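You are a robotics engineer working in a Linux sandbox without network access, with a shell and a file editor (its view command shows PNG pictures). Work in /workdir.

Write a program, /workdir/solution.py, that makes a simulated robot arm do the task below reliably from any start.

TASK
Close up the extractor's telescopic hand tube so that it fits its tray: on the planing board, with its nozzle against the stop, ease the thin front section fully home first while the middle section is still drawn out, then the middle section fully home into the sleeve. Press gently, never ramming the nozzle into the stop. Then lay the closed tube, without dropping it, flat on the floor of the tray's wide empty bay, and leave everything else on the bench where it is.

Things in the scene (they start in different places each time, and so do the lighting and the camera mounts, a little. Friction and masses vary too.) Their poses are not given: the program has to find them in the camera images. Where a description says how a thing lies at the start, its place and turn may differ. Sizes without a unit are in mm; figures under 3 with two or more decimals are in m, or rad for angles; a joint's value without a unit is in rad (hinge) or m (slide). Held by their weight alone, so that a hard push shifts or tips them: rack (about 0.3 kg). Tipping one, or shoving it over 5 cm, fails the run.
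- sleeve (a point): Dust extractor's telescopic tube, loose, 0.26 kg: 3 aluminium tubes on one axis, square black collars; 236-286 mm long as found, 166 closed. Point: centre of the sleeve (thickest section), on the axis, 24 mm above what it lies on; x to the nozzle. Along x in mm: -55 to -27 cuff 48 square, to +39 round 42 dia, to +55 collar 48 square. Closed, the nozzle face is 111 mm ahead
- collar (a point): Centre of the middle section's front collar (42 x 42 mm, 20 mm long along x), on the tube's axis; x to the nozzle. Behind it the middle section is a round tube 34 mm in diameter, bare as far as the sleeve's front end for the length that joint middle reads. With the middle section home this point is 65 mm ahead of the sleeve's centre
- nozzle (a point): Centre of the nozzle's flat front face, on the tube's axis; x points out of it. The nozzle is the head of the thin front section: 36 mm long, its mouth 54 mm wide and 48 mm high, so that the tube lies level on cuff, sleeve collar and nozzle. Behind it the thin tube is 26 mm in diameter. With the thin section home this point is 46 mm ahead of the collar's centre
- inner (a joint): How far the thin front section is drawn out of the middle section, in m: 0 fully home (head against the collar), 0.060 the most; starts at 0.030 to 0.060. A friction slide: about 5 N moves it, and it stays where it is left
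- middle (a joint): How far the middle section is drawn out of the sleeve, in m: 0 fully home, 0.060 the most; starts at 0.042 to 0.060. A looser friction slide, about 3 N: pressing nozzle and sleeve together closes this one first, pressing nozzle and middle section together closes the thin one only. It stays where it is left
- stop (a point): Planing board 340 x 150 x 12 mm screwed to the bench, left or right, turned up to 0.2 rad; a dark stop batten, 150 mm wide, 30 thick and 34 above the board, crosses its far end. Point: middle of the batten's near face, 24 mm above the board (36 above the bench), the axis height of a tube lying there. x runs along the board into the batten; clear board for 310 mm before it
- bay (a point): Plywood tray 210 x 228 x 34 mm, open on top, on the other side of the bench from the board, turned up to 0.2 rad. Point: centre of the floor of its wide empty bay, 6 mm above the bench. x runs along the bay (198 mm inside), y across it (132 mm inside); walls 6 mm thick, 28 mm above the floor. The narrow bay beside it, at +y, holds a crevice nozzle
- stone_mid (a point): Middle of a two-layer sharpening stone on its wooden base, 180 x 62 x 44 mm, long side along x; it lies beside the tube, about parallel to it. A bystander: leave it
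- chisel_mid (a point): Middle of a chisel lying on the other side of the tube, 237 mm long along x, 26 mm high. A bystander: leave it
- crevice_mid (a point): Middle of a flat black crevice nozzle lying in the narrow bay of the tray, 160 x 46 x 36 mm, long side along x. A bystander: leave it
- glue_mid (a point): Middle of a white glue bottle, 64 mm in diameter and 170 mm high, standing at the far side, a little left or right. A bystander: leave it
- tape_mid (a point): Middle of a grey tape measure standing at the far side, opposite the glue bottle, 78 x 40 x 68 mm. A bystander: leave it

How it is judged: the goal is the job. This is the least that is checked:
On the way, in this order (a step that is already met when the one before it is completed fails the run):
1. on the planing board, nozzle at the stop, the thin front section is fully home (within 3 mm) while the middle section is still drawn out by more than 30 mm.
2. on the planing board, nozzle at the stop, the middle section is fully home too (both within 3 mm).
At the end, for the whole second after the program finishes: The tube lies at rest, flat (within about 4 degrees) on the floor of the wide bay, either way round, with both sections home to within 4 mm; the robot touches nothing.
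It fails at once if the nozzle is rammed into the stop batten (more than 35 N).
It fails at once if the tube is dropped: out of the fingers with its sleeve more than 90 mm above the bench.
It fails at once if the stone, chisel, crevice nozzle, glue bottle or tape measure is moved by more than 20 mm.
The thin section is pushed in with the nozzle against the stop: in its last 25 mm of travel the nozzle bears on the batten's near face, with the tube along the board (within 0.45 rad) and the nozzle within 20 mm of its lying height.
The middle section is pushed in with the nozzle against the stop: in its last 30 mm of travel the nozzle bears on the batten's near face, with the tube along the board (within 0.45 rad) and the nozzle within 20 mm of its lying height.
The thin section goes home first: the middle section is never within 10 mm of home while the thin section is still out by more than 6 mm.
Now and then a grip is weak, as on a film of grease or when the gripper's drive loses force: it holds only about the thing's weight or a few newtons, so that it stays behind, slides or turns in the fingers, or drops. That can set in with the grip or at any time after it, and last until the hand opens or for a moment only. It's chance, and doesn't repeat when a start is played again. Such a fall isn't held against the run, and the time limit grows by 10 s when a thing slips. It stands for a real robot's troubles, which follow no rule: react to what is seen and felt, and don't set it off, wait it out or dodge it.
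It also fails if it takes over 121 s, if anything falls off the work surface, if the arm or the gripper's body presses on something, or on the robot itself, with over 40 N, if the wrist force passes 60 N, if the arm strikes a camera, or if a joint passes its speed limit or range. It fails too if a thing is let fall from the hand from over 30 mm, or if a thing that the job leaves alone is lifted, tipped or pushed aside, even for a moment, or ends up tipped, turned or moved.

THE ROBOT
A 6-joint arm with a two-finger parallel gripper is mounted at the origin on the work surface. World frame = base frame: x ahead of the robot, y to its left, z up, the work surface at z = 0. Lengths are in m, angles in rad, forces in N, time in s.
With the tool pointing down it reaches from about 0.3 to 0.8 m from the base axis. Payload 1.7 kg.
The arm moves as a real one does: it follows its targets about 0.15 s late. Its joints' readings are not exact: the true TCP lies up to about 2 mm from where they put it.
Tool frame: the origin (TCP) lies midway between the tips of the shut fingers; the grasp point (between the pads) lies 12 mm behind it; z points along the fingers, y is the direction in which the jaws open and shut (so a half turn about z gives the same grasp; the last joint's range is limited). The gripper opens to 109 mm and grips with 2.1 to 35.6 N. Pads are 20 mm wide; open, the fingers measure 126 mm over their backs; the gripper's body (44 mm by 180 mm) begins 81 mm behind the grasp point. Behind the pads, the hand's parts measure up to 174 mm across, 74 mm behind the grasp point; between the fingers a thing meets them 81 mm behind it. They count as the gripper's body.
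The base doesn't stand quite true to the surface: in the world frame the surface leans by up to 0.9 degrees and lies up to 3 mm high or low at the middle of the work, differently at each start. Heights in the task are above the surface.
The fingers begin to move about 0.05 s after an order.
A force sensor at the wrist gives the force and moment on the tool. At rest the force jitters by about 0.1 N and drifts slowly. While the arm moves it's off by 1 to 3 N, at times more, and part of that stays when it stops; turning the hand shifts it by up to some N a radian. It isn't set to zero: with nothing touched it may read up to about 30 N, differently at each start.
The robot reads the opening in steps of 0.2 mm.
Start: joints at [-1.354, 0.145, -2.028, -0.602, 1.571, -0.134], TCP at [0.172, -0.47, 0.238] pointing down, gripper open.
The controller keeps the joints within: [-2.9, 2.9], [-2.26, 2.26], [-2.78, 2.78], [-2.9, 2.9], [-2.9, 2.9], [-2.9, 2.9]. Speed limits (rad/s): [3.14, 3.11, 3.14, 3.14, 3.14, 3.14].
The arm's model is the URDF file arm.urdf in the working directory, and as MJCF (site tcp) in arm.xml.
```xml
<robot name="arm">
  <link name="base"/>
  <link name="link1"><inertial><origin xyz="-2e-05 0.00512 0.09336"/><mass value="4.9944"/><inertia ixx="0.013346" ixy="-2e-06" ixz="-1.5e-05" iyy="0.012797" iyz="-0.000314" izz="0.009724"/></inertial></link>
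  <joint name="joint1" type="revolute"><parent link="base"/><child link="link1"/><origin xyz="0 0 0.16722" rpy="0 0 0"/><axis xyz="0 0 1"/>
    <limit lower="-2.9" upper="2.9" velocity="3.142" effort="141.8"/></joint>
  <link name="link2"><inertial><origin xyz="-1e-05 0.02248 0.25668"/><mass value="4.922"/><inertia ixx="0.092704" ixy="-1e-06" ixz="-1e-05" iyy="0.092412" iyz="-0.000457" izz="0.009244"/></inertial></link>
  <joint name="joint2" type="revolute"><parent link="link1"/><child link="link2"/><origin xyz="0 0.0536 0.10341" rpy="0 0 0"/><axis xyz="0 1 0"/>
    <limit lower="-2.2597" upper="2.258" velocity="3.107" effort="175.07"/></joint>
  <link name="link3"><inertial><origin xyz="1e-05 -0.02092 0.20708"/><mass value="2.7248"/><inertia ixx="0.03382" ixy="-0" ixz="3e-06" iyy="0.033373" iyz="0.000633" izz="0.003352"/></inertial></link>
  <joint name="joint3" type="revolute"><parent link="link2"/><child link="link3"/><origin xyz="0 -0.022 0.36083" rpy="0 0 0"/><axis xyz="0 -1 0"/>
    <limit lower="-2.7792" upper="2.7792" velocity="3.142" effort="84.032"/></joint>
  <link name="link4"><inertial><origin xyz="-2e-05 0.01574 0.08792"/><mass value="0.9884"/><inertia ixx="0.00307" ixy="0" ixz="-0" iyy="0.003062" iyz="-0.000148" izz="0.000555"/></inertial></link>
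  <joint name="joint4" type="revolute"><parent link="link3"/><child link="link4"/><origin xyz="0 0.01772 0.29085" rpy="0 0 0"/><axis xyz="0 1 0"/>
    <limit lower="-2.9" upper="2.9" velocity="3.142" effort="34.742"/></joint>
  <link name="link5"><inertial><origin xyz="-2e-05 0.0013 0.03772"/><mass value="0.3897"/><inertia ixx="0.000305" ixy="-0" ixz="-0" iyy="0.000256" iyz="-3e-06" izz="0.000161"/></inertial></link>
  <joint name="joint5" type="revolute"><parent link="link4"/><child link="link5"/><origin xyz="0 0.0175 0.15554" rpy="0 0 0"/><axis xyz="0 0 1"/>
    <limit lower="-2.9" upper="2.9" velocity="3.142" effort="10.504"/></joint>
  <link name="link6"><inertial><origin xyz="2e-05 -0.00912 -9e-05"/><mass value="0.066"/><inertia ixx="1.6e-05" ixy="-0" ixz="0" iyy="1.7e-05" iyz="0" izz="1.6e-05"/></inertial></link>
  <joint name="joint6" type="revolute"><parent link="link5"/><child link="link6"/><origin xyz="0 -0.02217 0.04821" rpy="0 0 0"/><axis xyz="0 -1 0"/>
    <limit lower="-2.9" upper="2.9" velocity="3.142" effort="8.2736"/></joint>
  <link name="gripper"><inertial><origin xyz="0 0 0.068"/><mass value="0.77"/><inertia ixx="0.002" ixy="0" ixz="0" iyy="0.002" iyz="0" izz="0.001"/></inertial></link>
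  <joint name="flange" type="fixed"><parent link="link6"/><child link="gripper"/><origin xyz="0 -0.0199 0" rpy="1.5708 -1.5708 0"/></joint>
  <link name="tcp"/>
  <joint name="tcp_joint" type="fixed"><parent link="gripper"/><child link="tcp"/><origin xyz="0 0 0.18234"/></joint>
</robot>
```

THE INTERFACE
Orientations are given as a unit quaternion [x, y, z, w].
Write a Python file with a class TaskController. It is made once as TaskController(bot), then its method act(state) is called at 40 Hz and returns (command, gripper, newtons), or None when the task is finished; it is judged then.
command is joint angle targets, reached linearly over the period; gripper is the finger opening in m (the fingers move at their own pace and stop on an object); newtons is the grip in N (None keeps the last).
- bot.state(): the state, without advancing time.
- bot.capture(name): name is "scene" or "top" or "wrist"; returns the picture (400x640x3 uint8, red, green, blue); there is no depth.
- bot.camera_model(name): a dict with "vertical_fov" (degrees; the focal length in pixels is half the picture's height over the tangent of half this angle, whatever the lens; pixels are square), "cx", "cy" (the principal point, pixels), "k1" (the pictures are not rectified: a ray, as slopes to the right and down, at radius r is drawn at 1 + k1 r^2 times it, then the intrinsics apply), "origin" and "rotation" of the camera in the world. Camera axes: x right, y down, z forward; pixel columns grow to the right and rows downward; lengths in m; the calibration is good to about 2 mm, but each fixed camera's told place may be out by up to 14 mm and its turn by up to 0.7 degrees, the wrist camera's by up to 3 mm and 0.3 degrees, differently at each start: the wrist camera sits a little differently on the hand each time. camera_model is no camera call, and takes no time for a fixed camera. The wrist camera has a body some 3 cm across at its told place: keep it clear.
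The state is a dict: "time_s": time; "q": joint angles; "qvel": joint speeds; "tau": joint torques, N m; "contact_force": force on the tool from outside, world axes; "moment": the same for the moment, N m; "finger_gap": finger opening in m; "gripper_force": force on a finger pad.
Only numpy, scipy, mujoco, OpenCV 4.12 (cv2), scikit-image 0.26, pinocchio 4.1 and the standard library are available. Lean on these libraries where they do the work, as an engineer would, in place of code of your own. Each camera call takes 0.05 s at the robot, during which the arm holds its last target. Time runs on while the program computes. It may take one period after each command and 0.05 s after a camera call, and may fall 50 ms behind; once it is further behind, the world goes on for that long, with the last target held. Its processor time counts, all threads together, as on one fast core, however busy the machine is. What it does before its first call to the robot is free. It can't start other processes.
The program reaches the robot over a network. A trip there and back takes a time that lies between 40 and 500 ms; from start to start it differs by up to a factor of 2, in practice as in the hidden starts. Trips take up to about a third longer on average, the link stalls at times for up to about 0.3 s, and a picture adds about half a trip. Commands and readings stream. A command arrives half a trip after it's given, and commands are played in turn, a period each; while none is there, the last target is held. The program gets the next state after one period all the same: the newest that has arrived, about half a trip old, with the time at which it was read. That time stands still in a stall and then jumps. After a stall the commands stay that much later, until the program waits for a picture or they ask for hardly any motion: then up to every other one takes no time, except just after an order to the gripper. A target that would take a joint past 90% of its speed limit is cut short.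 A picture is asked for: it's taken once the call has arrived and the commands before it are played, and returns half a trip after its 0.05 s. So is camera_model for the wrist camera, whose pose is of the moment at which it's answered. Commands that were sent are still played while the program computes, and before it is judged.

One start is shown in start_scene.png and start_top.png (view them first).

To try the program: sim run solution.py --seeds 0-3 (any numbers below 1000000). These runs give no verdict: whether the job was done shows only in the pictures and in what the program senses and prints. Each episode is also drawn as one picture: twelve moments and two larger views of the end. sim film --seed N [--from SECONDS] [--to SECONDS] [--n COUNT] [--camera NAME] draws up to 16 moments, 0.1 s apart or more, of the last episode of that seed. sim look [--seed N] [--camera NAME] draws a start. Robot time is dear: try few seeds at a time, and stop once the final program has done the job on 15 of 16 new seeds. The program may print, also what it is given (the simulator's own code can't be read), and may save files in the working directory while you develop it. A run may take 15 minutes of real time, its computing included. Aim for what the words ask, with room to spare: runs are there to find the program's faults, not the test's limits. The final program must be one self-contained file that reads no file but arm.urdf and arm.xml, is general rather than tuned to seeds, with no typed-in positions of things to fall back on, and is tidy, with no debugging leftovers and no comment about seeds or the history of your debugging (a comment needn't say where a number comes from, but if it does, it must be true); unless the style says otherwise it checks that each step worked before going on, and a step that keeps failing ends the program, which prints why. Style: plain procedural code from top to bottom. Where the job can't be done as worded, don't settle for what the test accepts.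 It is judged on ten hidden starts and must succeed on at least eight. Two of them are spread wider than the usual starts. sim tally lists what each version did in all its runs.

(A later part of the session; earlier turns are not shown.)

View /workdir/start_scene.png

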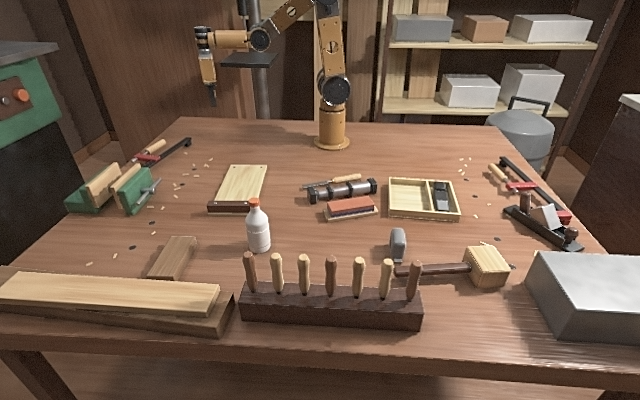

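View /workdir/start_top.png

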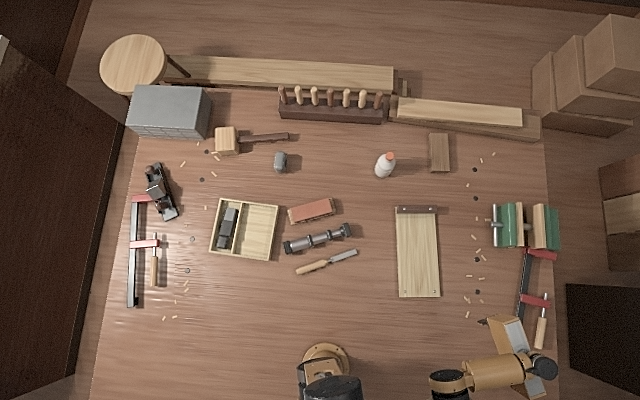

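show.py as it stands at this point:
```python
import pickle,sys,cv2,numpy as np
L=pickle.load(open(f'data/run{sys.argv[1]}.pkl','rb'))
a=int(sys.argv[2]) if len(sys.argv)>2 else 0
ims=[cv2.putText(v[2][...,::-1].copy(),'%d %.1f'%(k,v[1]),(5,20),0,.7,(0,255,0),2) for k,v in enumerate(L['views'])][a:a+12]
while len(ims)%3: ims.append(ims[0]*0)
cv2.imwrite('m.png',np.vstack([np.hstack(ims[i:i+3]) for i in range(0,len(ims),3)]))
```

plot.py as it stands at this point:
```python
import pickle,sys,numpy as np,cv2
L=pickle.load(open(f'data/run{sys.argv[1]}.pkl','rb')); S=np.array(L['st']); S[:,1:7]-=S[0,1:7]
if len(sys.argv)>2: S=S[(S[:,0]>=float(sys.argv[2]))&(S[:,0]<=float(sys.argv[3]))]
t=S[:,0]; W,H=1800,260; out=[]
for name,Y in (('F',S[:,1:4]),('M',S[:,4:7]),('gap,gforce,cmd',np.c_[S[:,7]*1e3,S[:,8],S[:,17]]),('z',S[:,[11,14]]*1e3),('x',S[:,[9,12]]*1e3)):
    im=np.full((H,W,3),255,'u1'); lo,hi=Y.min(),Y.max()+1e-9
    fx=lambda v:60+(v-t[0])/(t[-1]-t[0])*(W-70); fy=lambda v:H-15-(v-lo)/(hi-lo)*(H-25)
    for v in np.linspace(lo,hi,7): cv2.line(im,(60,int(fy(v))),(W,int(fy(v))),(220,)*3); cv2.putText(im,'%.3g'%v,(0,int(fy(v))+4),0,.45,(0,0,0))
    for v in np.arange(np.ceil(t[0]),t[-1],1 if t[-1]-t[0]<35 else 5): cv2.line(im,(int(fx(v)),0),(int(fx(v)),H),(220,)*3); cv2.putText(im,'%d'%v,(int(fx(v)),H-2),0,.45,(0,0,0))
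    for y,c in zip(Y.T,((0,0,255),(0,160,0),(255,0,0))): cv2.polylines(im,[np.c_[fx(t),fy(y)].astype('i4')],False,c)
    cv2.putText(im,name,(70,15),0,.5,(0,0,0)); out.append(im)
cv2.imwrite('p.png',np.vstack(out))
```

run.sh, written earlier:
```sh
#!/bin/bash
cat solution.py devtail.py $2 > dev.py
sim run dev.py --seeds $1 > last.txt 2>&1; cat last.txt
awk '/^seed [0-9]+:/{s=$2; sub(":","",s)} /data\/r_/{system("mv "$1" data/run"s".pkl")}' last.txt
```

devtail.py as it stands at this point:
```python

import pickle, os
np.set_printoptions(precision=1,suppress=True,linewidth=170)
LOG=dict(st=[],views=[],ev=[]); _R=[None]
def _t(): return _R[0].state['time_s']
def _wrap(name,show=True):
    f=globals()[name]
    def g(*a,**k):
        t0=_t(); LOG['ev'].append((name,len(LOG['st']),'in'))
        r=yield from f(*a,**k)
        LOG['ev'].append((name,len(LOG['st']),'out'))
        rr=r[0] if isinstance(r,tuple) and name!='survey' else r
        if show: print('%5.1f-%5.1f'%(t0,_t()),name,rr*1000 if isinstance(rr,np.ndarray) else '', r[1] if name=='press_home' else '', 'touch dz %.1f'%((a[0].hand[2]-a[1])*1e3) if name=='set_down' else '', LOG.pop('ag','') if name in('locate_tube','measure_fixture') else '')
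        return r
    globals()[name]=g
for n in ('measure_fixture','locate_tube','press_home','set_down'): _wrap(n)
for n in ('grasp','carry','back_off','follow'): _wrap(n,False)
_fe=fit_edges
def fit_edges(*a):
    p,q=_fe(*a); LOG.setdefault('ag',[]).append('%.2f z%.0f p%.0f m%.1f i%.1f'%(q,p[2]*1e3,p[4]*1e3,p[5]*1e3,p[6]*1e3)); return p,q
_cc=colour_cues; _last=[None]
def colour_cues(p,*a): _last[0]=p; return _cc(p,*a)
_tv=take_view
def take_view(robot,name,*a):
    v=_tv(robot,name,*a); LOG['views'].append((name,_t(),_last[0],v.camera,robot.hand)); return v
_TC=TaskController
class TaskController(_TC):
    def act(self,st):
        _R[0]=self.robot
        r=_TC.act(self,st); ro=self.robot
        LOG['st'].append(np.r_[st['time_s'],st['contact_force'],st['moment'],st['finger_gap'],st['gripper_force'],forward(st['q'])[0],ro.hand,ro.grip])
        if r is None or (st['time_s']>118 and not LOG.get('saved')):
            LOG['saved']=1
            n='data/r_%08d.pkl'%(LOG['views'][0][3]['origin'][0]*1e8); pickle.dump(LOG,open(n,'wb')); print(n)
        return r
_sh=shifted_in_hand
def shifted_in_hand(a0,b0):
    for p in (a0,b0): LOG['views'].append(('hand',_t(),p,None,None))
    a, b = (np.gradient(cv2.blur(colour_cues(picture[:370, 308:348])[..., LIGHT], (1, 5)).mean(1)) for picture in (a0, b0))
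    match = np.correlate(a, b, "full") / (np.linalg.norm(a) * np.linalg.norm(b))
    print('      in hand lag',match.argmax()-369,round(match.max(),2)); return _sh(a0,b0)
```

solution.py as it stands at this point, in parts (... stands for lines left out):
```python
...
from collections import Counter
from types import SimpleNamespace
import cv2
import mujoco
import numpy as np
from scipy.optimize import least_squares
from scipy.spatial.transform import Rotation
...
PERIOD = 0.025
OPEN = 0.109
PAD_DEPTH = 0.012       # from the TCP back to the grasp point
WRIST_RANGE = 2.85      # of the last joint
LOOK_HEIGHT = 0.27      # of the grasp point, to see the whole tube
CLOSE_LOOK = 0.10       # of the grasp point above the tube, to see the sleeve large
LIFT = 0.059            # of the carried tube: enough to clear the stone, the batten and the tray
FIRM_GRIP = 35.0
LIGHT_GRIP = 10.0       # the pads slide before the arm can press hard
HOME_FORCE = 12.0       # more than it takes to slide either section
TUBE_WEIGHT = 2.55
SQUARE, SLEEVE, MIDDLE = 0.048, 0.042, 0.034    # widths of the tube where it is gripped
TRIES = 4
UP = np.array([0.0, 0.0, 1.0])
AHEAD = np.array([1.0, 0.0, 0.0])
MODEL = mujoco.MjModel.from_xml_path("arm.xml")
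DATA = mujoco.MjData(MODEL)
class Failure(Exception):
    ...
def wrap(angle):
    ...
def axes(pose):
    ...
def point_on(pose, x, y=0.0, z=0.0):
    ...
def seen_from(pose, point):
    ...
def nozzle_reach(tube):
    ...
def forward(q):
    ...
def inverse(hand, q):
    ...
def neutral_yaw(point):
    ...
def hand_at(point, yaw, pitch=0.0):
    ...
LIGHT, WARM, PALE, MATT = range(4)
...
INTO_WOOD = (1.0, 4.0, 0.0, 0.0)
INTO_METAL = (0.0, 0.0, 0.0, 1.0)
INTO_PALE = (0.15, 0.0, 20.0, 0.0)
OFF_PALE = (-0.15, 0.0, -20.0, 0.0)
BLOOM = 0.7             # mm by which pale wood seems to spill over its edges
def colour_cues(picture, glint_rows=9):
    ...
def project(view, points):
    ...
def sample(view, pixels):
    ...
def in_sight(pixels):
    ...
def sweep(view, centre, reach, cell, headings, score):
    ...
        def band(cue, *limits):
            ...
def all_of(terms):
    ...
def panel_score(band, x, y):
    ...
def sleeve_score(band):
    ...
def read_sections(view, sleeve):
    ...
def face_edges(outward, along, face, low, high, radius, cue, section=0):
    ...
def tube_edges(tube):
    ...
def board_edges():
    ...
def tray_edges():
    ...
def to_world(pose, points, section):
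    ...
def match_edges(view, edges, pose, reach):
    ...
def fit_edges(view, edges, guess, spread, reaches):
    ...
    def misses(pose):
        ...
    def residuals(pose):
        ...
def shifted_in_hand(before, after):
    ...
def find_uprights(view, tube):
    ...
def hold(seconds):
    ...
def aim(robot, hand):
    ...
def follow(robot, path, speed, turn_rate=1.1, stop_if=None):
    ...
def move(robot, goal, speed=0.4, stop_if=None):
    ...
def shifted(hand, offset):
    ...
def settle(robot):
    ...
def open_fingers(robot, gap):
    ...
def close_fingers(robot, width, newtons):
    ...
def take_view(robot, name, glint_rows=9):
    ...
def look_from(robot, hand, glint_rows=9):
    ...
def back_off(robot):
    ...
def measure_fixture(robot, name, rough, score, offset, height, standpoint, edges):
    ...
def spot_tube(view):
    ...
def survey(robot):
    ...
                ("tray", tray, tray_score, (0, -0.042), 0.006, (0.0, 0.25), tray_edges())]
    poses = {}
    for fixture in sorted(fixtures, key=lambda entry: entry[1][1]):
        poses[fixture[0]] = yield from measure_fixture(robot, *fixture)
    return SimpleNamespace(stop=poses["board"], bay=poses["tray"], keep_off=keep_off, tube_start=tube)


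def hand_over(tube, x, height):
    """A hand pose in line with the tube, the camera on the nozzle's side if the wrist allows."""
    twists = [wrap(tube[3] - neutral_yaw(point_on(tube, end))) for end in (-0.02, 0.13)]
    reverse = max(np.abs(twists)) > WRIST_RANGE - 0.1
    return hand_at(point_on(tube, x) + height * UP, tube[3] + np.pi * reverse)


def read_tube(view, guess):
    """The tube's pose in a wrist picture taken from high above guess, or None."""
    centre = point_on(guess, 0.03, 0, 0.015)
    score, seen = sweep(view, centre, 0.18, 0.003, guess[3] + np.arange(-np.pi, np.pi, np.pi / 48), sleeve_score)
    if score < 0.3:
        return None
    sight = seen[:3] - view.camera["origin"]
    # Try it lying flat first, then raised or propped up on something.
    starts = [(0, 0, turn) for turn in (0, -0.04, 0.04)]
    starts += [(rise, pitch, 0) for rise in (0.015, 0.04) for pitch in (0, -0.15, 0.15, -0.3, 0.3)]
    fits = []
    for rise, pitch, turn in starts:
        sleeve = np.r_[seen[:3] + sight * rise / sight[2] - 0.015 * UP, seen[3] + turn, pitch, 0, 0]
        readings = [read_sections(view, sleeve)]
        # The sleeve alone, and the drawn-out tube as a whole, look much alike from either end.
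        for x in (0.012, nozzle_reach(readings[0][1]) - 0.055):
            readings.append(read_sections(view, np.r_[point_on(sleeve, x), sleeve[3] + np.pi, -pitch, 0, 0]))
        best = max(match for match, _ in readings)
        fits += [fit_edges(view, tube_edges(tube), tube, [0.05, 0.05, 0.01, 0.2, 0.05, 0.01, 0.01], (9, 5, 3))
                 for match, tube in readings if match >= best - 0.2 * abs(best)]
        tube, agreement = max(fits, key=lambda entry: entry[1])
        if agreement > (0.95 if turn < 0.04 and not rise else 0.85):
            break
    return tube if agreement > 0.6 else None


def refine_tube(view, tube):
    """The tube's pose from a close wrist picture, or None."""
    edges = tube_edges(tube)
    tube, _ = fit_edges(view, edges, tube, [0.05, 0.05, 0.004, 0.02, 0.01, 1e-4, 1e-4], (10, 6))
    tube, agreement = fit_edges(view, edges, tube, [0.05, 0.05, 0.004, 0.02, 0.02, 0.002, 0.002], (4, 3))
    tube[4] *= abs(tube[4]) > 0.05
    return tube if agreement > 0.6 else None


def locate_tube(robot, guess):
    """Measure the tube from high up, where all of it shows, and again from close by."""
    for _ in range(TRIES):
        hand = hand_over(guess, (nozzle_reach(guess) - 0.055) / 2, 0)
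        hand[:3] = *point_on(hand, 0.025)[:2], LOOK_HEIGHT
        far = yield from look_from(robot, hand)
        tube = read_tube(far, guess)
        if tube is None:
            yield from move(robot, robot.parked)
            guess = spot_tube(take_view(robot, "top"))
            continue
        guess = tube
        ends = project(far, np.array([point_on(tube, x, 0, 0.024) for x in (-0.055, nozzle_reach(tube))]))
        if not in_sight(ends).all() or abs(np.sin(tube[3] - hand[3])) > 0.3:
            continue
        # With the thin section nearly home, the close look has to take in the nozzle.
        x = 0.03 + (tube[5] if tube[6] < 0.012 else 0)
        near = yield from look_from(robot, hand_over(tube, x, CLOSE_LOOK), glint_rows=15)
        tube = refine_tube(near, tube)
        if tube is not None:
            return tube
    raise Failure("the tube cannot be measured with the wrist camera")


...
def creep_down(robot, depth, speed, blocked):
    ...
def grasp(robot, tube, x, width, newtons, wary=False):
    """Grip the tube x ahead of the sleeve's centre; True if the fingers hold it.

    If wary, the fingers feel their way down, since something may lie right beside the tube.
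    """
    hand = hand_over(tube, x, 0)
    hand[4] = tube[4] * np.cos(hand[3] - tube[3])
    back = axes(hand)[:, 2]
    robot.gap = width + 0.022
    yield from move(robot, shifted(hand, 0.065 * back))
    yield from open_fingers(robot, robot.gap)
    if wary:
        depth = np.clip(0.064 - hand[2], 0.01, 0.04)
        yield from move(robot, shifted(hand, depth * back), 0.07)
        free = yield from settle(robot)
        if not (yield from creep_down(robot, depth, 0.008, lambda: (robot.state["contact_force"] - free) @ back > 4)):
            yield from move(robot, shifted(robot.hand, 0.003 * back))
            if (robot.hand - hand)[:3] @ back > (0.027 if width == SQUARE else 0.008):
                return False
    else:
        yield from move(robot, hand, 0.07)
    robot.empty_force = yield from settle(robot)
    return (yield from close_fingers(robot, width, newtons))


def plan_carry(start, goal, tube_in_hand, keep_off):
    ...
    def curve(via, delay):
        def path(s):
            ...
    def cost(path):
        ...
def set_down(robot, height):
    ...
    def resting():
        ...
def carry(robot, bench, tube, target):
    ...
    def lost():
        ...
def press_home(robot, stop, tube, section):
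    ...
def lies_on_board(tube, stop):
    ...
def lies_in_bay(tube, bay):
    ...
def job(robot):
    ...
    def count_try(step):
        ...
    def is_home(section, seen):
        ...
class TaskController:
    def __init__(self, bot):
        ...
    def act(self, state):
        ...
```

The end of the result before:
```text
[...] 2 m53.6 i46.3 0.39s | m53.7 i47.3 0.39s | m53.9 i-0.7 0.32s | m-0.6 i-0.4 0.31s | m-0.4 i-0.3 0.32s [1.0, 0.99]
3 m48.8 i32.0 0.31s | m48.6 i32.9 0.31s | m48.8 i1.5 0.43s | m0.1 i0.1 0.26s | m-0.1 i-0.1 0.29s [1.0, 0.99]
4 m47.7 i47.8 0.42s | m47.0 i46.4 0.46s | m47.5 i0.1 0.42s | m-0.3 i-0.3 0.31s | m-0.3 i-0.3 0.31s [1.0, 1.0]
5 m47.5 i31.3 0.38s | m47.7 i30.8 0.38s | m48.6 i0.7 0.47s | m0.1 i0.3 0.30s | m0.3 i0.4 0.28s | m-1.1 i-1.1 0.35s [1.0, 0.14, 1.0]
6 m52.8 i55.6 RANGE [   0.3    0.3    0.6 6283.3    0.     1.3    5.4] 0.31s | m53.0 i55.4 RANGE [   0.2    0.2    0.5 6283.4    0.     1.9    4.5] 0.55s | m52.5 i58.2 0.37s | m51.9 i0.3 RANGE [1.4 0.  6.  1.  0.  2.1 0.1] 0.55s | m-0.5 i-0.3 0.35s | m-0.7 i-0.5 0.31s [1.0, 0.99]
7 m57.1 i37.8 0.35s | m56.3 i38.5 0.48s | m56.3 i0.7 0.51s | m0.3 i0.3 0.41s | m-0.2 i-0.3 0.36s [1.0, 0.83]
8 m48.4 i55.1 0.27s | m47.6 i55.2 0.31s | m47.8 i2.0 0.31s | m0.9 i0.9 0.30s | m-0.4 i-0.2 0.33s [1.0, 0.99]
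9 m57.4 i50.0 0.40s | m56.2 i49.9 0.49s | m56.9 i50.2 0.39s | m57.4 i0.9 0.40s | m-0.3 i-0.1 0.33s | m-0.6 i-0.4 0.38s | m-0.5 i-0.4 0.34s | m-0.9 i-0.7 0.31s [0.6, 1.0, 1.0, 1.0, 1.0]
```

```bash
cd /workdir; cat > drop_t.py <<'E'
_fo=follow; _n=[0]
def follow(robot,path,speed,turn_rate=1.1,stop_if=None):
    if speed!=0.22: return (yield from _fo(robot,path,speed,turn_rate,stop_if))
    _n[0]+=1; at=path(FRAC); g=_fo(robot,path,speed,turn_rate,stop_if); k=None
    while True:
        try: next(g)
        except StopIteration as e: robot.gap=0.0; return e.value
        if _n[0]==WHICH and k is None and np.linalg.norm(robot.hand[:3]-at[:3])<.012: k=0; print('TEST RELEASE',_t())
        if k is not None: k+=1; robot.gap=0.06 if k<8 else 0.0
        yield
E
(echo "WHICH,FRAC=1,0.2"; cat drop_t.py) > d1.py; ./run.sh 10 d1.py
```

```text
seed 10: ran (95.22 s, 3.12 s of it while the program computed)
  peaks (forces smoothed over 0.04 s; joint_speed as a share of its limit): {'wrist_N': 28.22, 'joint_speed': 0.64}
  printed:
      0.0-  2.5 measure_fixture [ 491.4 -337.4   38.7  102.7    0.     0.     0. ]   ['1.00 z39 p0 m0.0 i0.0']
      2.5-  5.2 measure_fixture [390.7 288.7   8.7 145.8   0.    0.    0. ]   ['1.00 z9 p0 m0.0 i0.0']
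      5.2- 11.1 locate_tube [ 688.5 -176.8   21.1 2260.6   -0.    43.3   45.2]   ['1.00 z21 p-10 m43.7 i45.2', '0.47 z27 p11 m33.0 i52.5', '0.98 z21 p-8 m43.7 i45.2', '0.96 z21 p-8 m43.3 i45.2']
          in hand lag 0 1.0
    TEST RELEASE 16.9667
    the tube slipped out on the way
     19.5- 28.1 locate_tube [ 551.3 -280.6   21.3 2090.7    0.    43.3   47.2]   ['0.91 z22 p13 m43.4 i47.9', '0.53 z27 p29 m32.6 i56.2', '0.53 z28 p-21 m32.5 i4.4', '0.45 z32 p-3 m-4.5 i29.5', '0.87 z21 p16 m43.4 i48.0', '0.53 z30 p9 m33.5 i63.6', '0.91 z22 p5 m43.3 i47.2', '0.51 z14 p-42 m44.4 i61.6', '0.91 z22 p6 m43.4 i47.3', '0.54 z13 p-41 m44.5 i61.7', '0.91 z22 p6 m43.4 i47.3', '0.60 z14 p-46 m38.9 i59.0', '0.66 z21 p4 m43.3 i47.2', '0.64 z21 p4 m43.3 i47.2']
    the fingers did not get hold of the tube
          in hand lag 1 0.95
     45.2- 47.4 set_down   touch dz -0.5 
     48.6- 52.1 locate_tube [ 276.5 -358.1   37.   104.5   -0.    41.8   44.9]   ['0.88 z40 p-18 m42.2 i44.9', '0.46 z32 p37 m39.1 i57.9', '0.88 z40 p-18 m42.2 i44.9', '0.46 z32 p38 m39.4 i58.0', '0.88 z40 p-19 m42.2 i44.9', '0.44 z33 p26 m38.1 i56.5', '1.00 z37 p-18 m42.2 i44.9', '1.00 z37 p-20 m41.8 i44.9']
     52.1- 60.9 press_home [ 339.3 -351.6   37.   102.7    0.    41.8    0. ] True  
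     62.1- 65.4 locate_tube [ 335.4 -349.    35.2  108.7   -0.    41.8    0.4]   ['0.85 z40 p-14 m42.5 i-1.4', '0.70 z55 p-31 m63.8 i62.0', '0.85 z40 p-13 m42.5 i-1.4', '0.70 z55 p-31 m63.8 i62.0', '0.87 z40 p-14 m42.5 i1.1', '0.64 z55 p-35 m63.7 i62.0', '0.79 z33 p-11 m42.5 i1.0', '0.90 z35 p-13 m41.8 i0.4']
     65.4- 73.4 press_home [ 380.1 -344.3   35.2  102.7    0.     0.     0.4] True  
     74.6- 78.3 locate_tube [ 377.5 -342.5   35.9   98.2   -0.    -0.4   -0.5]   ['0.85 z36 p-15 m-1.0 i-1.1', '0.85 z36 p-15 m-1.0 i-1.1', '0.85 z36 p-15 m-1.0 i-1.1', '0.85 z39 p-26 m-1.7 i-1.7', '0.83 z45 p-93 m-3.6 i-3.2', '0.65 z44 p135 m-2.1 i-2.1', '0.41 z46 p-146 m-9.9 i62.0', '0.56 z42 p-271 m-1.2 i1.9', '0.63 z51 p299 m-2.4 i-1.9', '0.35 z39 p-302 m27.7 i62.0', '0.85 z45 p-40 m-3.1 i-2.8', '0.50 z66 p-9 m-9.8 i62.0', '0.63 z63 p-175 m-5.0 i-4.9', '0.47 z75 p179 m-6.7 i62.0', '0.44 z66 p147 m-0.2 i-0.0', '0.52 z80 p-162 m-12.0 i62.0', '0.52 z80 p-265 m-0.0 i-0.2', '0.44 z62 p297 m-0.3 i-0.2', '0.35 z82 p-300 m62.0 i0.0', '0.85 z37 p-19 m-1.0 i-1.1', '0.85 z36 p-27 m-0.4 i-0.5']
          in hand lag 0 1.0
     86.4- 88.7 set_down   touch dz 1.2 
     89.8- 93.3 locate_tube [362.3 287.   33.7 148.9  -0.    0.2   0. ]   ['0.85 z35 p-18 m-0.0 i-0.1', '0.85 z35 p-18 m-0.0 i-0.2', '0.85 z35 p-14 m-0.2 i-0.4', '0.85 z38 p-29 m-1.0 i-0.9', '0.85 z43 p-99 m-2.6 i-2.2', '0.79 z42 p137 m-2.3 i-2.3', '0.50 z49 p-281 m2.0 i6.1', '0.75 z40 p303 m-1.0 i-0.9', '0.46 z70 p-5 m-0.4 i-0.6', '0.67 z62 p-179 m1.2 i1.3', '0.46 z71 p150 m-1.8 i-1.6', '0.62 z77 p-265 m-2.1 i-1.9', '0.54 z61 p297 m1.8 i2.3', '0.83 z34 p-21 m0.0 i-0.1', '0.81 z34 p-29 m0.2 i0.0']
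    done: the closed tube lies in the bay
    data/r_39847513.pkl
seed 10 drawn, picture: /workdir/pics/film_56_10.png
1 run
```

```bash
cd /workdir; python3 show.py 10 7; python3 plot.py 10 14 50; sim film --seed 10 --from 16 --to 46 --n 16 --camera top
```

View /workdir/m.png

View /workdir/p.png

```text
picture: /workdir/pics/part_0_10.png
```

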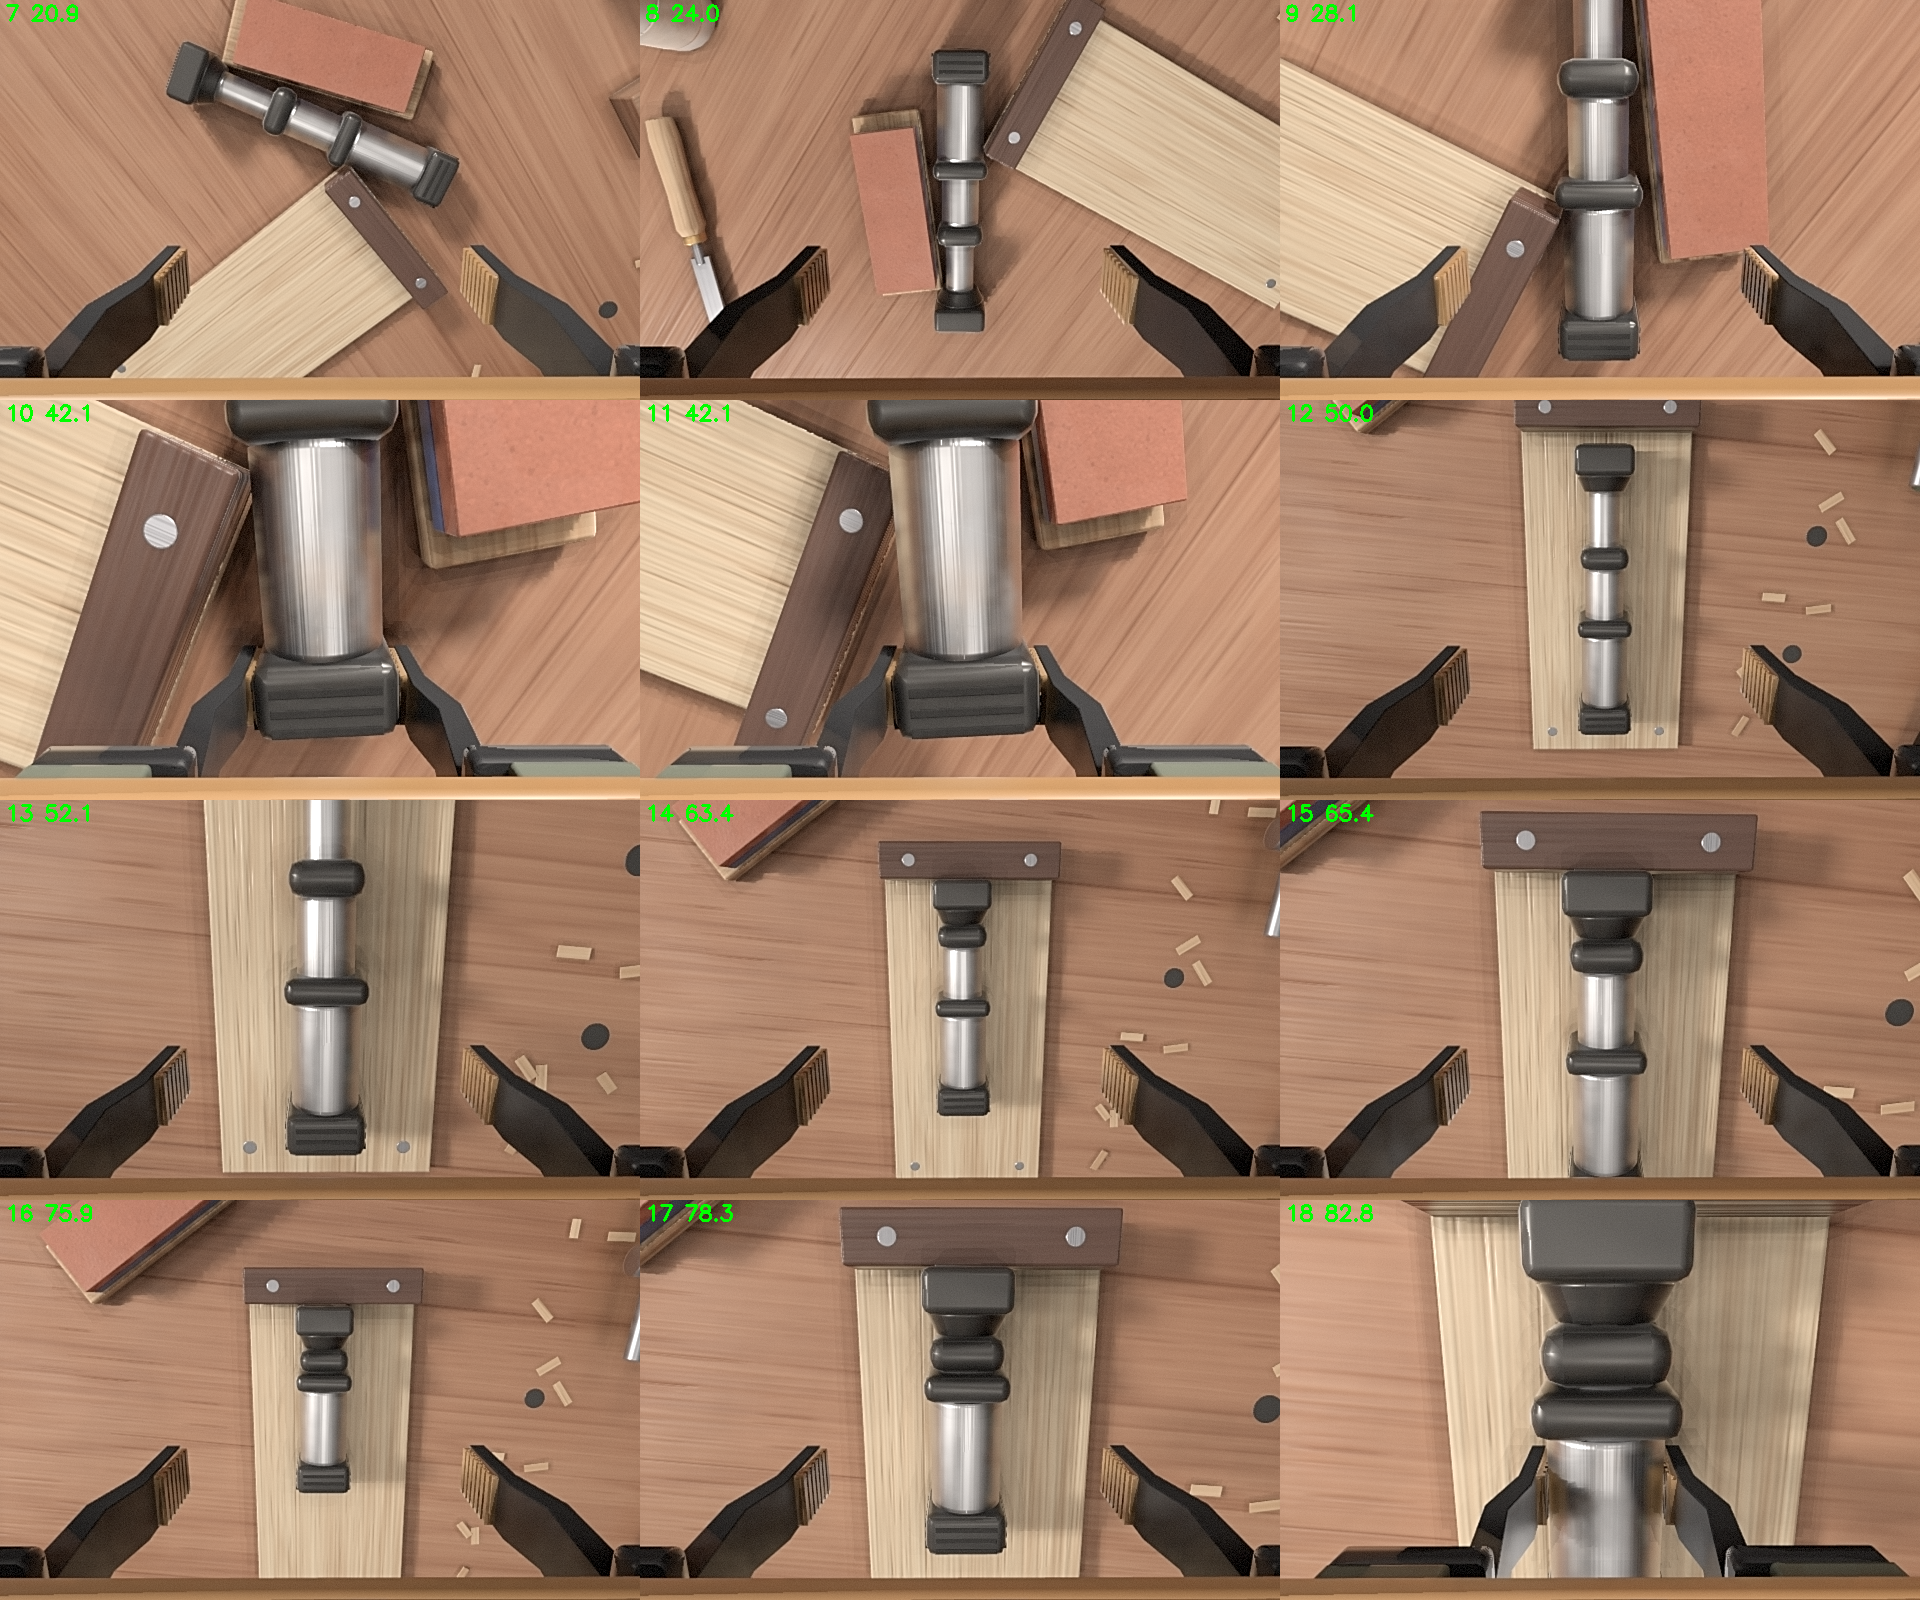

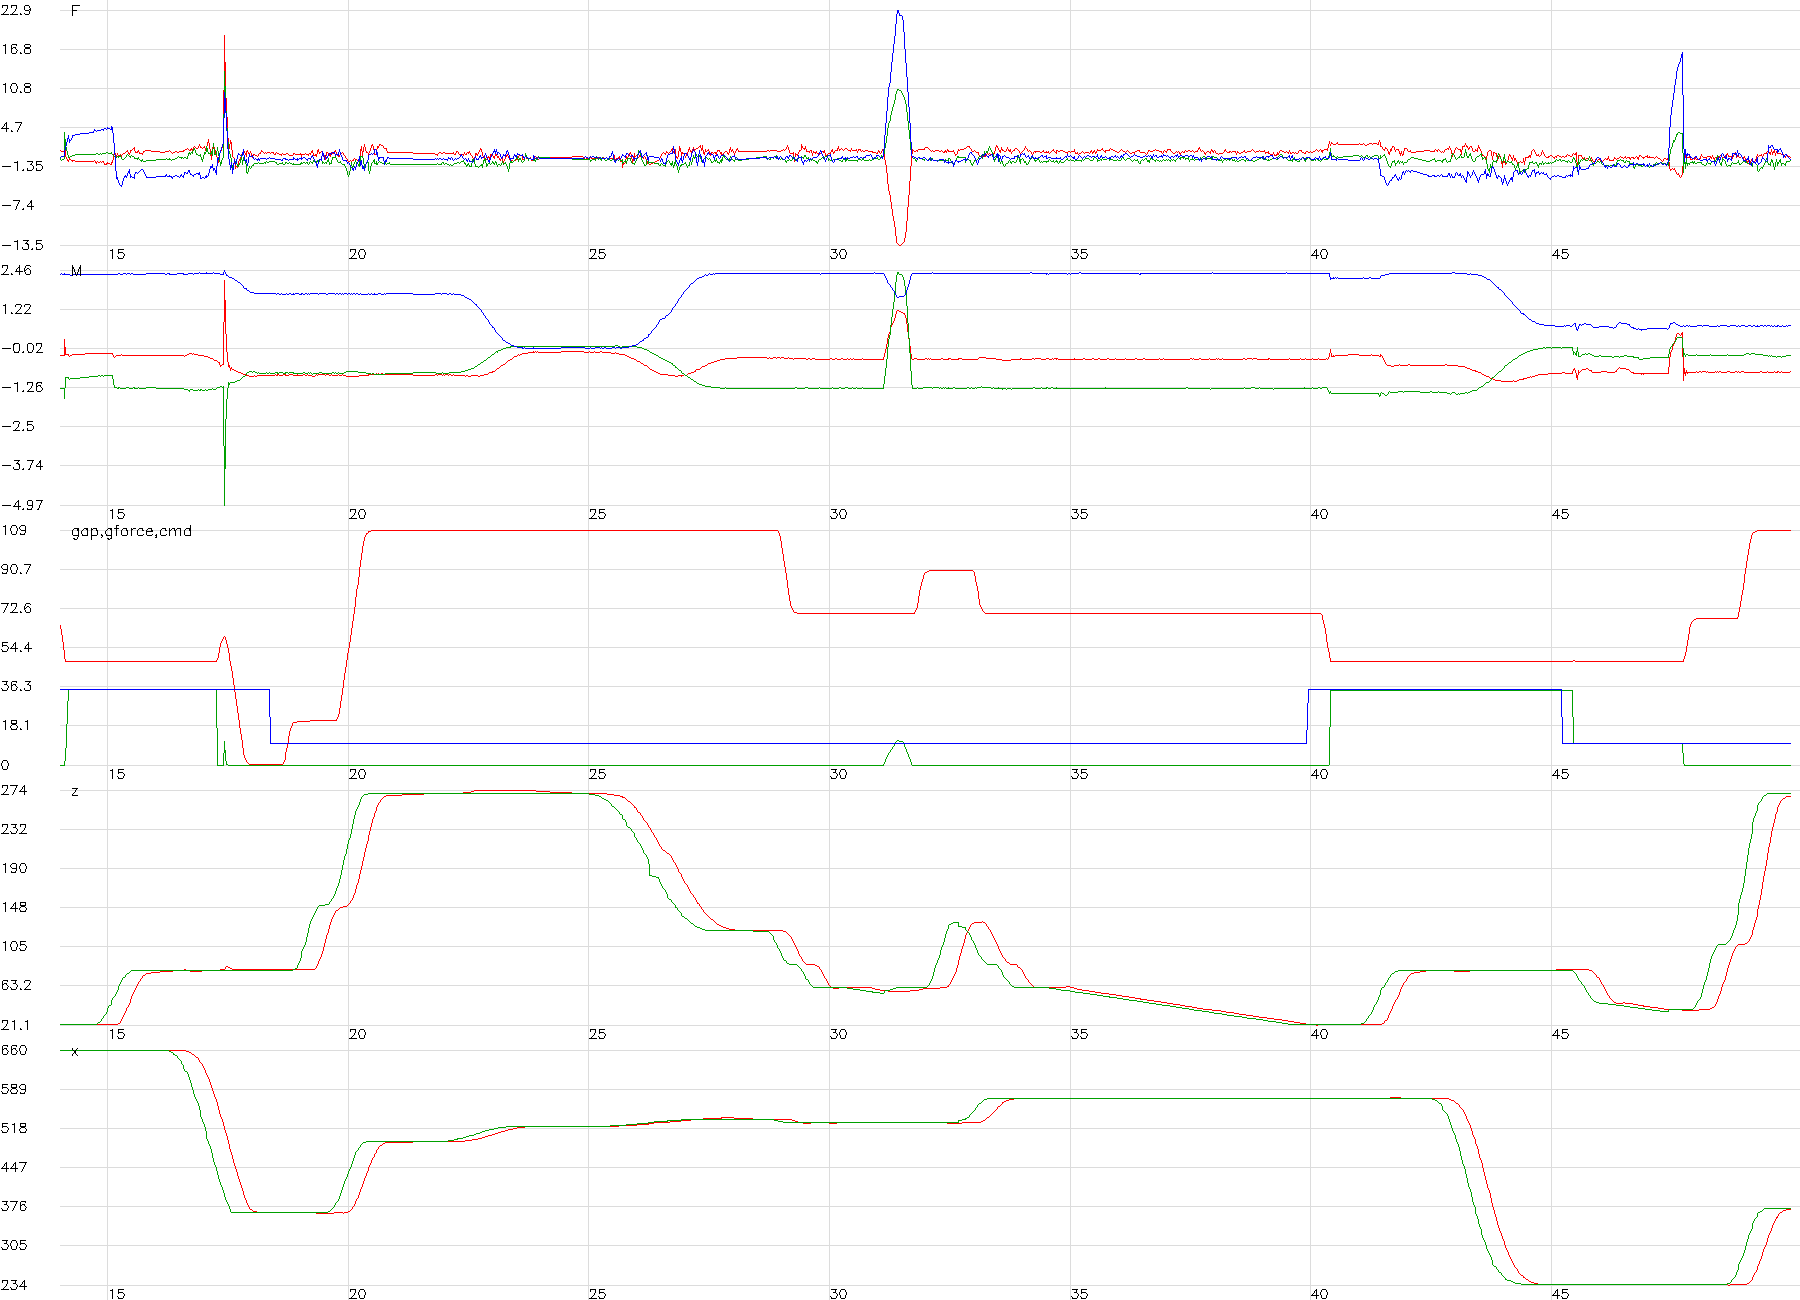

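```bash
cd /workdir; python3 - <<'E'
s=open('solution.py').read()
def rep(a,b):
    global s
    assert a in s,a
    s=s.replace(a,b)
def between(a,b,new):
    global s
    i=s.index(a); j=s.index(b,i); s=s[:i]+new+s[j:]
between("def hand_over","def read_tube",'''def hand_over(robot, tube, x, height=0.0):
    """A hand pose over the tube and in line with it, facing the way the hand faces now."""
    return hand_at(point_on(tube, x) + height * UP, tube[3] + np.pi * (np.cos(robot.hand[3] - tube[3]) < 0))


def lookout(robot, tube):
    """The hand pose that shows the whole tube, the camera on the nozzle's side if the wrist allows."""
    twist = max(abs(wrap(tube[3] - neutral_yaw(point_on(tube, x)))) for x in (-0.045, 0.15))
    facing_already = np.cos(robot.hand[3] - tube[3]) > 0.9
    reverse = twist > WRIST_RANGE - (0.02 if facing_already else 0.2)
    place = point_on(tube, (nozzle_reach(tube) - 0.055) / 2 + (-0.025 if reverse else 0.025))
    return hand_at([*place[:2], LOOK_HEIGHT], tube[3] + np.pi * reverse)


''')
between("        hand = hand_over(guess","        tube = read_tube",'''        far = yield from look_from(robot, lookout(robot, guess))
''')
rep("abs(np.sin(tube[3] - hand[3])) > 0.3","abs(lookout(robot, tube)[3] - robot.hand[3]) > 0.3")
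rep("hand_over(tube, x, CLOSE_LOOK)","hand_over(robot, tube, x, CLOSE_LOOK)"); rep("hand_over(tube, x, 0)","hand_over(robot, tube, x)")
between("    # Try it lying flat first","def refine_tube",'''
    def fits(rise, pitch, turn):
        sleeve = np.r_[seen[:3] + sight * rise / sight[2] - 0.015 * UP, seen[3] + turn, pitch, 0, 0]
        readings = [read_sections(view, sleeve)]
        # The sleeve alone, and the drawn-out tube as a whole, look much alike from either end.
        for x in (0.012, nozzle_reach(readings[0][1]) - 0.055):
            readings.append(read_sections(view, np.r_[point_on(sleeve, x), sleeve[3] + np.pi, -pitch, 0, 0]))
        best = max(match for match, _ in readings)
        return [fit_edges(view, tube_edges(tube), tube, [0.05, 0.05, 0.01, 0.2, 0.05, 0.01, 0.01], (9, 5, 3))
                for match, tube in readings if match >= best - 0.2 * abs(best)]

    # Try it lying flat first, and only then raised or propped up on something.
    flat = [(0, 0, turn) for turn in (0, -0.04, 0.04)]
    propped = [(rise, pitch, 0) for rise in (0.015, 0.04) for pitch in (0, -0.15, 0.15, -0.3, 0.3)]
    tube, agreement = None, 0.6
    for starts, enough in ((flat, 0.95), (propped, 0.8)):
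        for start in starts:
            if agreement < enough:
                tube, agreement = max([(tube, agreement), *fits(*start)], key=lambda entry: entry[1])
    return tube


''')
rep("    for _ in range(TRIES):\n        far","    for _ in range(TRIES + 2):\n        far")
open('solution.py','w').write(s)
E
python3 - <<'E'
s=open('/workdir/devtail.py').read()
s=s.replace("LOG.pop('ag','') if","(lambda g:[len(g),max(g[:-2] or g),g[-1]])(LOG.pop('ag')) if")
open('/workdir/devtail.py','w').write(s)
E
(echo "WHICH,FRAC=2,0.9"; cat drop_t.py) > d1.py; ./run.sh 11 d1.py;(echo "WHICH,FRAC=2,0.8"; cat drop_t.py) > d1.py; ./run.sh 12 d1.py; (echo "WHICH,FRAC=1,0.12"; cat drop_t.py) > d1.py; ./run.sh 15 d1.py
```

```text
seed 11: ran (80.34 s, 2.0 s of it while the program computed)
  peaks (forces smoothed over 0.04 s; joint_speed as a share of its limit): {'wrist_N': 22.88, 'joint_speed': 0.56}
  printed:
      0.0-  2.6 measure_fixture [ 572.7 -383.9   34.     7.8    0.     0.     0. ]   [1, '1.00 z34 p-0 m0.0 i0.0', '1.00 z34 p-0 m0.0 i0.0']
      2.6-  5.4 measure_fixture [ 391.9  262.5   -1.8 -116.7    0.     0.     0. ]   [1, '1.00 z-2 p-0 m0.0 i0.0', '1.00 z-2 p-0 m0.0 i0.0']
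      5.4- 10.2 locate_tube [ 454.6 -155.9   19.2  203.7   -0.    57.9   34. ]   [4, '1.00 z19 p-4 m57.8 i34.0', '1.00 z19 p-4 m57.9 i34.0']
          in hand lag 0 1.0
     18.3- 20.9 set_down   touch dz -1.6 
     22.1- 25.6 locate_tube [ 354.6 -388.4   31.     7.9   -0.    57.5   33.2]   [4, '1.00 z34 p-9 m58.0 i33.2', '1.00 z31 p-12 m57.5 i33.2']
     25.6- 34.1 press_home [ 404.3 -388.    31.     7.8    0.    57.5    0. ] True  
     35.3- 38.9 locate_tube [ 401.1 -388.4   31.6    6.1   -0.    57.8   -0.8]   [4, '0.97 z34 p-10 m58.0 i-0.7', '1.00 z32 p-5 m57.8 i-0.8']
     38.9- 48.3 press_home [ 462.5 -388.    31.6    7.8    0.     0.    -0.8] True  
     49.5- 53.1 locate_tube [ 459.3 -389.1   31.7    9.6   -0.    -0.6   -0.6]   [3, '0.98 z35 p-18 m-1.0 i-1.0', '1.00 z32 p-17 m-0.6 i-0.6']
          in hand lag 10 0.24
    the tube slipped on lifting
     60.2- 63.8 locate_tube [ 459.3 -392.3   31.8    6.7   -0.     0.1    0.2]   [5, '0.92 z35 p-20 m-0.4 i-0.3', '0.96 z32 p-20 m0.1 i0.2']
          in hand lag 0 0.99
    TEST RELEASE 71.9417
    the tube slipped out on the way
     74.4- 78.1 locate_tube [364.4 276.   20.9  -4.9  -0.    0.6   0.6]   [5, '0.94 z20 p8 m0.4 i0.5', '0.81 z21 p-8 m0.6 i0.6']
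    done: the closed tube lies in the bay
    data/r_34399906.pkl
seed 11 drawn, picture: /workdir/pics/film_57_11.png
1 run
seed 12: stopped at 121.01 s: out of time (121.01 s, 7.62 s of it while the program computed)
  peaks (forces smoothed over 0.04 s; joint_speed as a share of its limit): {'wrist_N': 20.05, 'joint_speed': 0.65}
  printed:
      0.0-  2.6 measure_fixture [ 436.1 -343.8    9.2  179.7    0.     0.     0. ]   [1, '1.00 z9 p-0 m0.0 i0.0', '1.00 z9 p-0 m0.0 i0.0']
      2.6-  5.6 measure_fixture [574.9 410.1  35.4 170.2   0.    0.    0. ]   [1, '1.00 z35 p-0 m0.0 i0.0', '1.00 z35 p-0 m0.0 i0.0']
      5.6-  9.9 locate_tube [  599.9   123.5    23.1 -3202.7    -0.     45.9    38.5]   [4, '1.00 z24 p-10 m45.6 i38.5', '0.92 z23 p-13 m45.9 i38.5']
          in hand lag 0 1.0
     19.5- 22.2 set_down   touch dz -2.8 
     23.4- 28.7 locate_tube [ 367.2  375.7   33.6 6454.8   -0.    45.3   35.9]   [4, '1.00 z36 p-4 m45.0 i35.9', '0.92 z34 p-13 m45.3 i35.9']
     28.7- 38.2 press_home [420.7 384.9  33.6 170.2   0.   45.3   0. ] True  
     39.5- 42.8 locate_tube [418.7 386.5  34.6 169.5   0.   45.7  -5. ]   [4, '1.00 z36 p1 m45.8 i-5.2', '1.00 z35 p6 m45.7 i-5.0']
     42.8- 50.5 press_home [469.9 395.3  34.6 170.2   0.    0.   -5. ] True  
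     51.7- 55.1 locate_tube [464.1 395.3  33.5 166.3  -0.   -0.8   1.2]   [3, '1.00 z37 p-3 m-0.8 i1.2', '0.96 z33 p-4 m-0.8 i1.2']
          in hand lag 0 0.99
    TEST RELEASE 62.85
    the tube slipped out on the way
     65.5- 71.1 locate_tube [ 424.8 -319.7   52.3  867.6 -218.7    1.8    1.6]   [19, '0.83 z32 p-18 m-0.9 i-1.2', '0.65 z52 p-219 m1.8 i1.6']
    the fingers did not get hold of the tube
     77.5- 90.4 locate_tube [ 424.5 -320.2   51.2  868.3 -209.4    0.4    0.3]   [44, '0.75 z44 p-188 m-0.2 i-0.3', '0.62 z51 p-209 m0.4 i0.3']
    the fingers did not get hold of the tube
    data/r_35201489.pkl
seed 12 drawn, picture: /workdir/pics/film_58_12.png
1 run
seed 15: ran (87.79 s, 2.43 s of it while the program computed)
  peaks (forces smoothed over 0.04 s; joint_speed as a share of its limit): {'wrist_N': 18.79, 'joint_speed': 0.58}
  printed:
      0.0-  2.4 measure_fixture [ 523.5 -291.5   31.7 -105.     0.     0.     0. ]   [1, '1.00 z32 p0 m0.0 i0.0', '1.00 z32 p0 m0.0 i0.0']
      2.4-  5.1 measure_fixture [363.1 360.7   7.4 166.4   0.    0.    0. ]   [1, '1.00 z7 p0 m0.0 i0.0', '1.00 z7 p0 m0.0 i0.0']
      5.1-  9.2 locate_tube [ 473.8  182.9   24.6 -921.3   -0.    43.6   46.1]   [4, '1.00 z27 p-5 m43.7 i46.1', '0.94 z25 p-9 m43.6 i46.1']
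          in hand lag 0 0.99
    TEST RELEASE 15.0583
    the tube slipped out on the way
     17.5- 22.8 locate_tube [ 456.2  109.4   23.9 -910.8   -0.    44.1   46.9]   [14, '0.91 z26 p-14 m43.6 i46.9', '0.92 z24 p-21 m44.1 i46.9']
          in hand lag 0 0.99
     36.1- 38.5 set_down   touch dz 0.5 
     39.6- 43.0 locate_tube [ 308.7 -267.1   31.5 -102.6   -0.    43.5   46.4]   [8, '0.90 z34 p-8 m43.7 i46.4', '0.96 z31 p-15 m43.5 i46.4']
     43.0- 52.2 press_home [ 370.  -273.5   31.5 -105.     0.    43.5    0. ] True  
     53.3- 56.7 locate_tube [ 369.2 -269.1   31.4  -96.5   -0.    43.6    1.6]   [8, '0.87 z34 p-13 m44.2 i1.8', '0.81 z31 p-13 m43.6 i1.6']
     56.7- 65.9 press_home [ 412.1 -273.6   31.4 -105.     0.     0.     1.6] True  
     67.0- 70.3 locate_tube [ 411.7 -270.1   29.4 -108.3   -0.     0.     0. ]   [5, '0.85 z33 p-18 m0.8 i0.8', '0.81 z29 p-19 m0.0 i0.0']
          in hand lag 0 0.99
     78.8- 81.4 set_down   touch dz -0.6 
     82.5- 85.8 locate_tube [336.9 359.7  33.6 164.6  -0.   -1.9  -0. ]   [5, '0.90 z34 p-13 m-1.9 i-0.1', '0.85 z34 p-20 m-1.9 i-0.0']
    done: the closed tube lies in the bay
    data/r_35706835.pkl
seed 15 drawn, picture: /workdir/pics/film_59_15.png
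1 run
```

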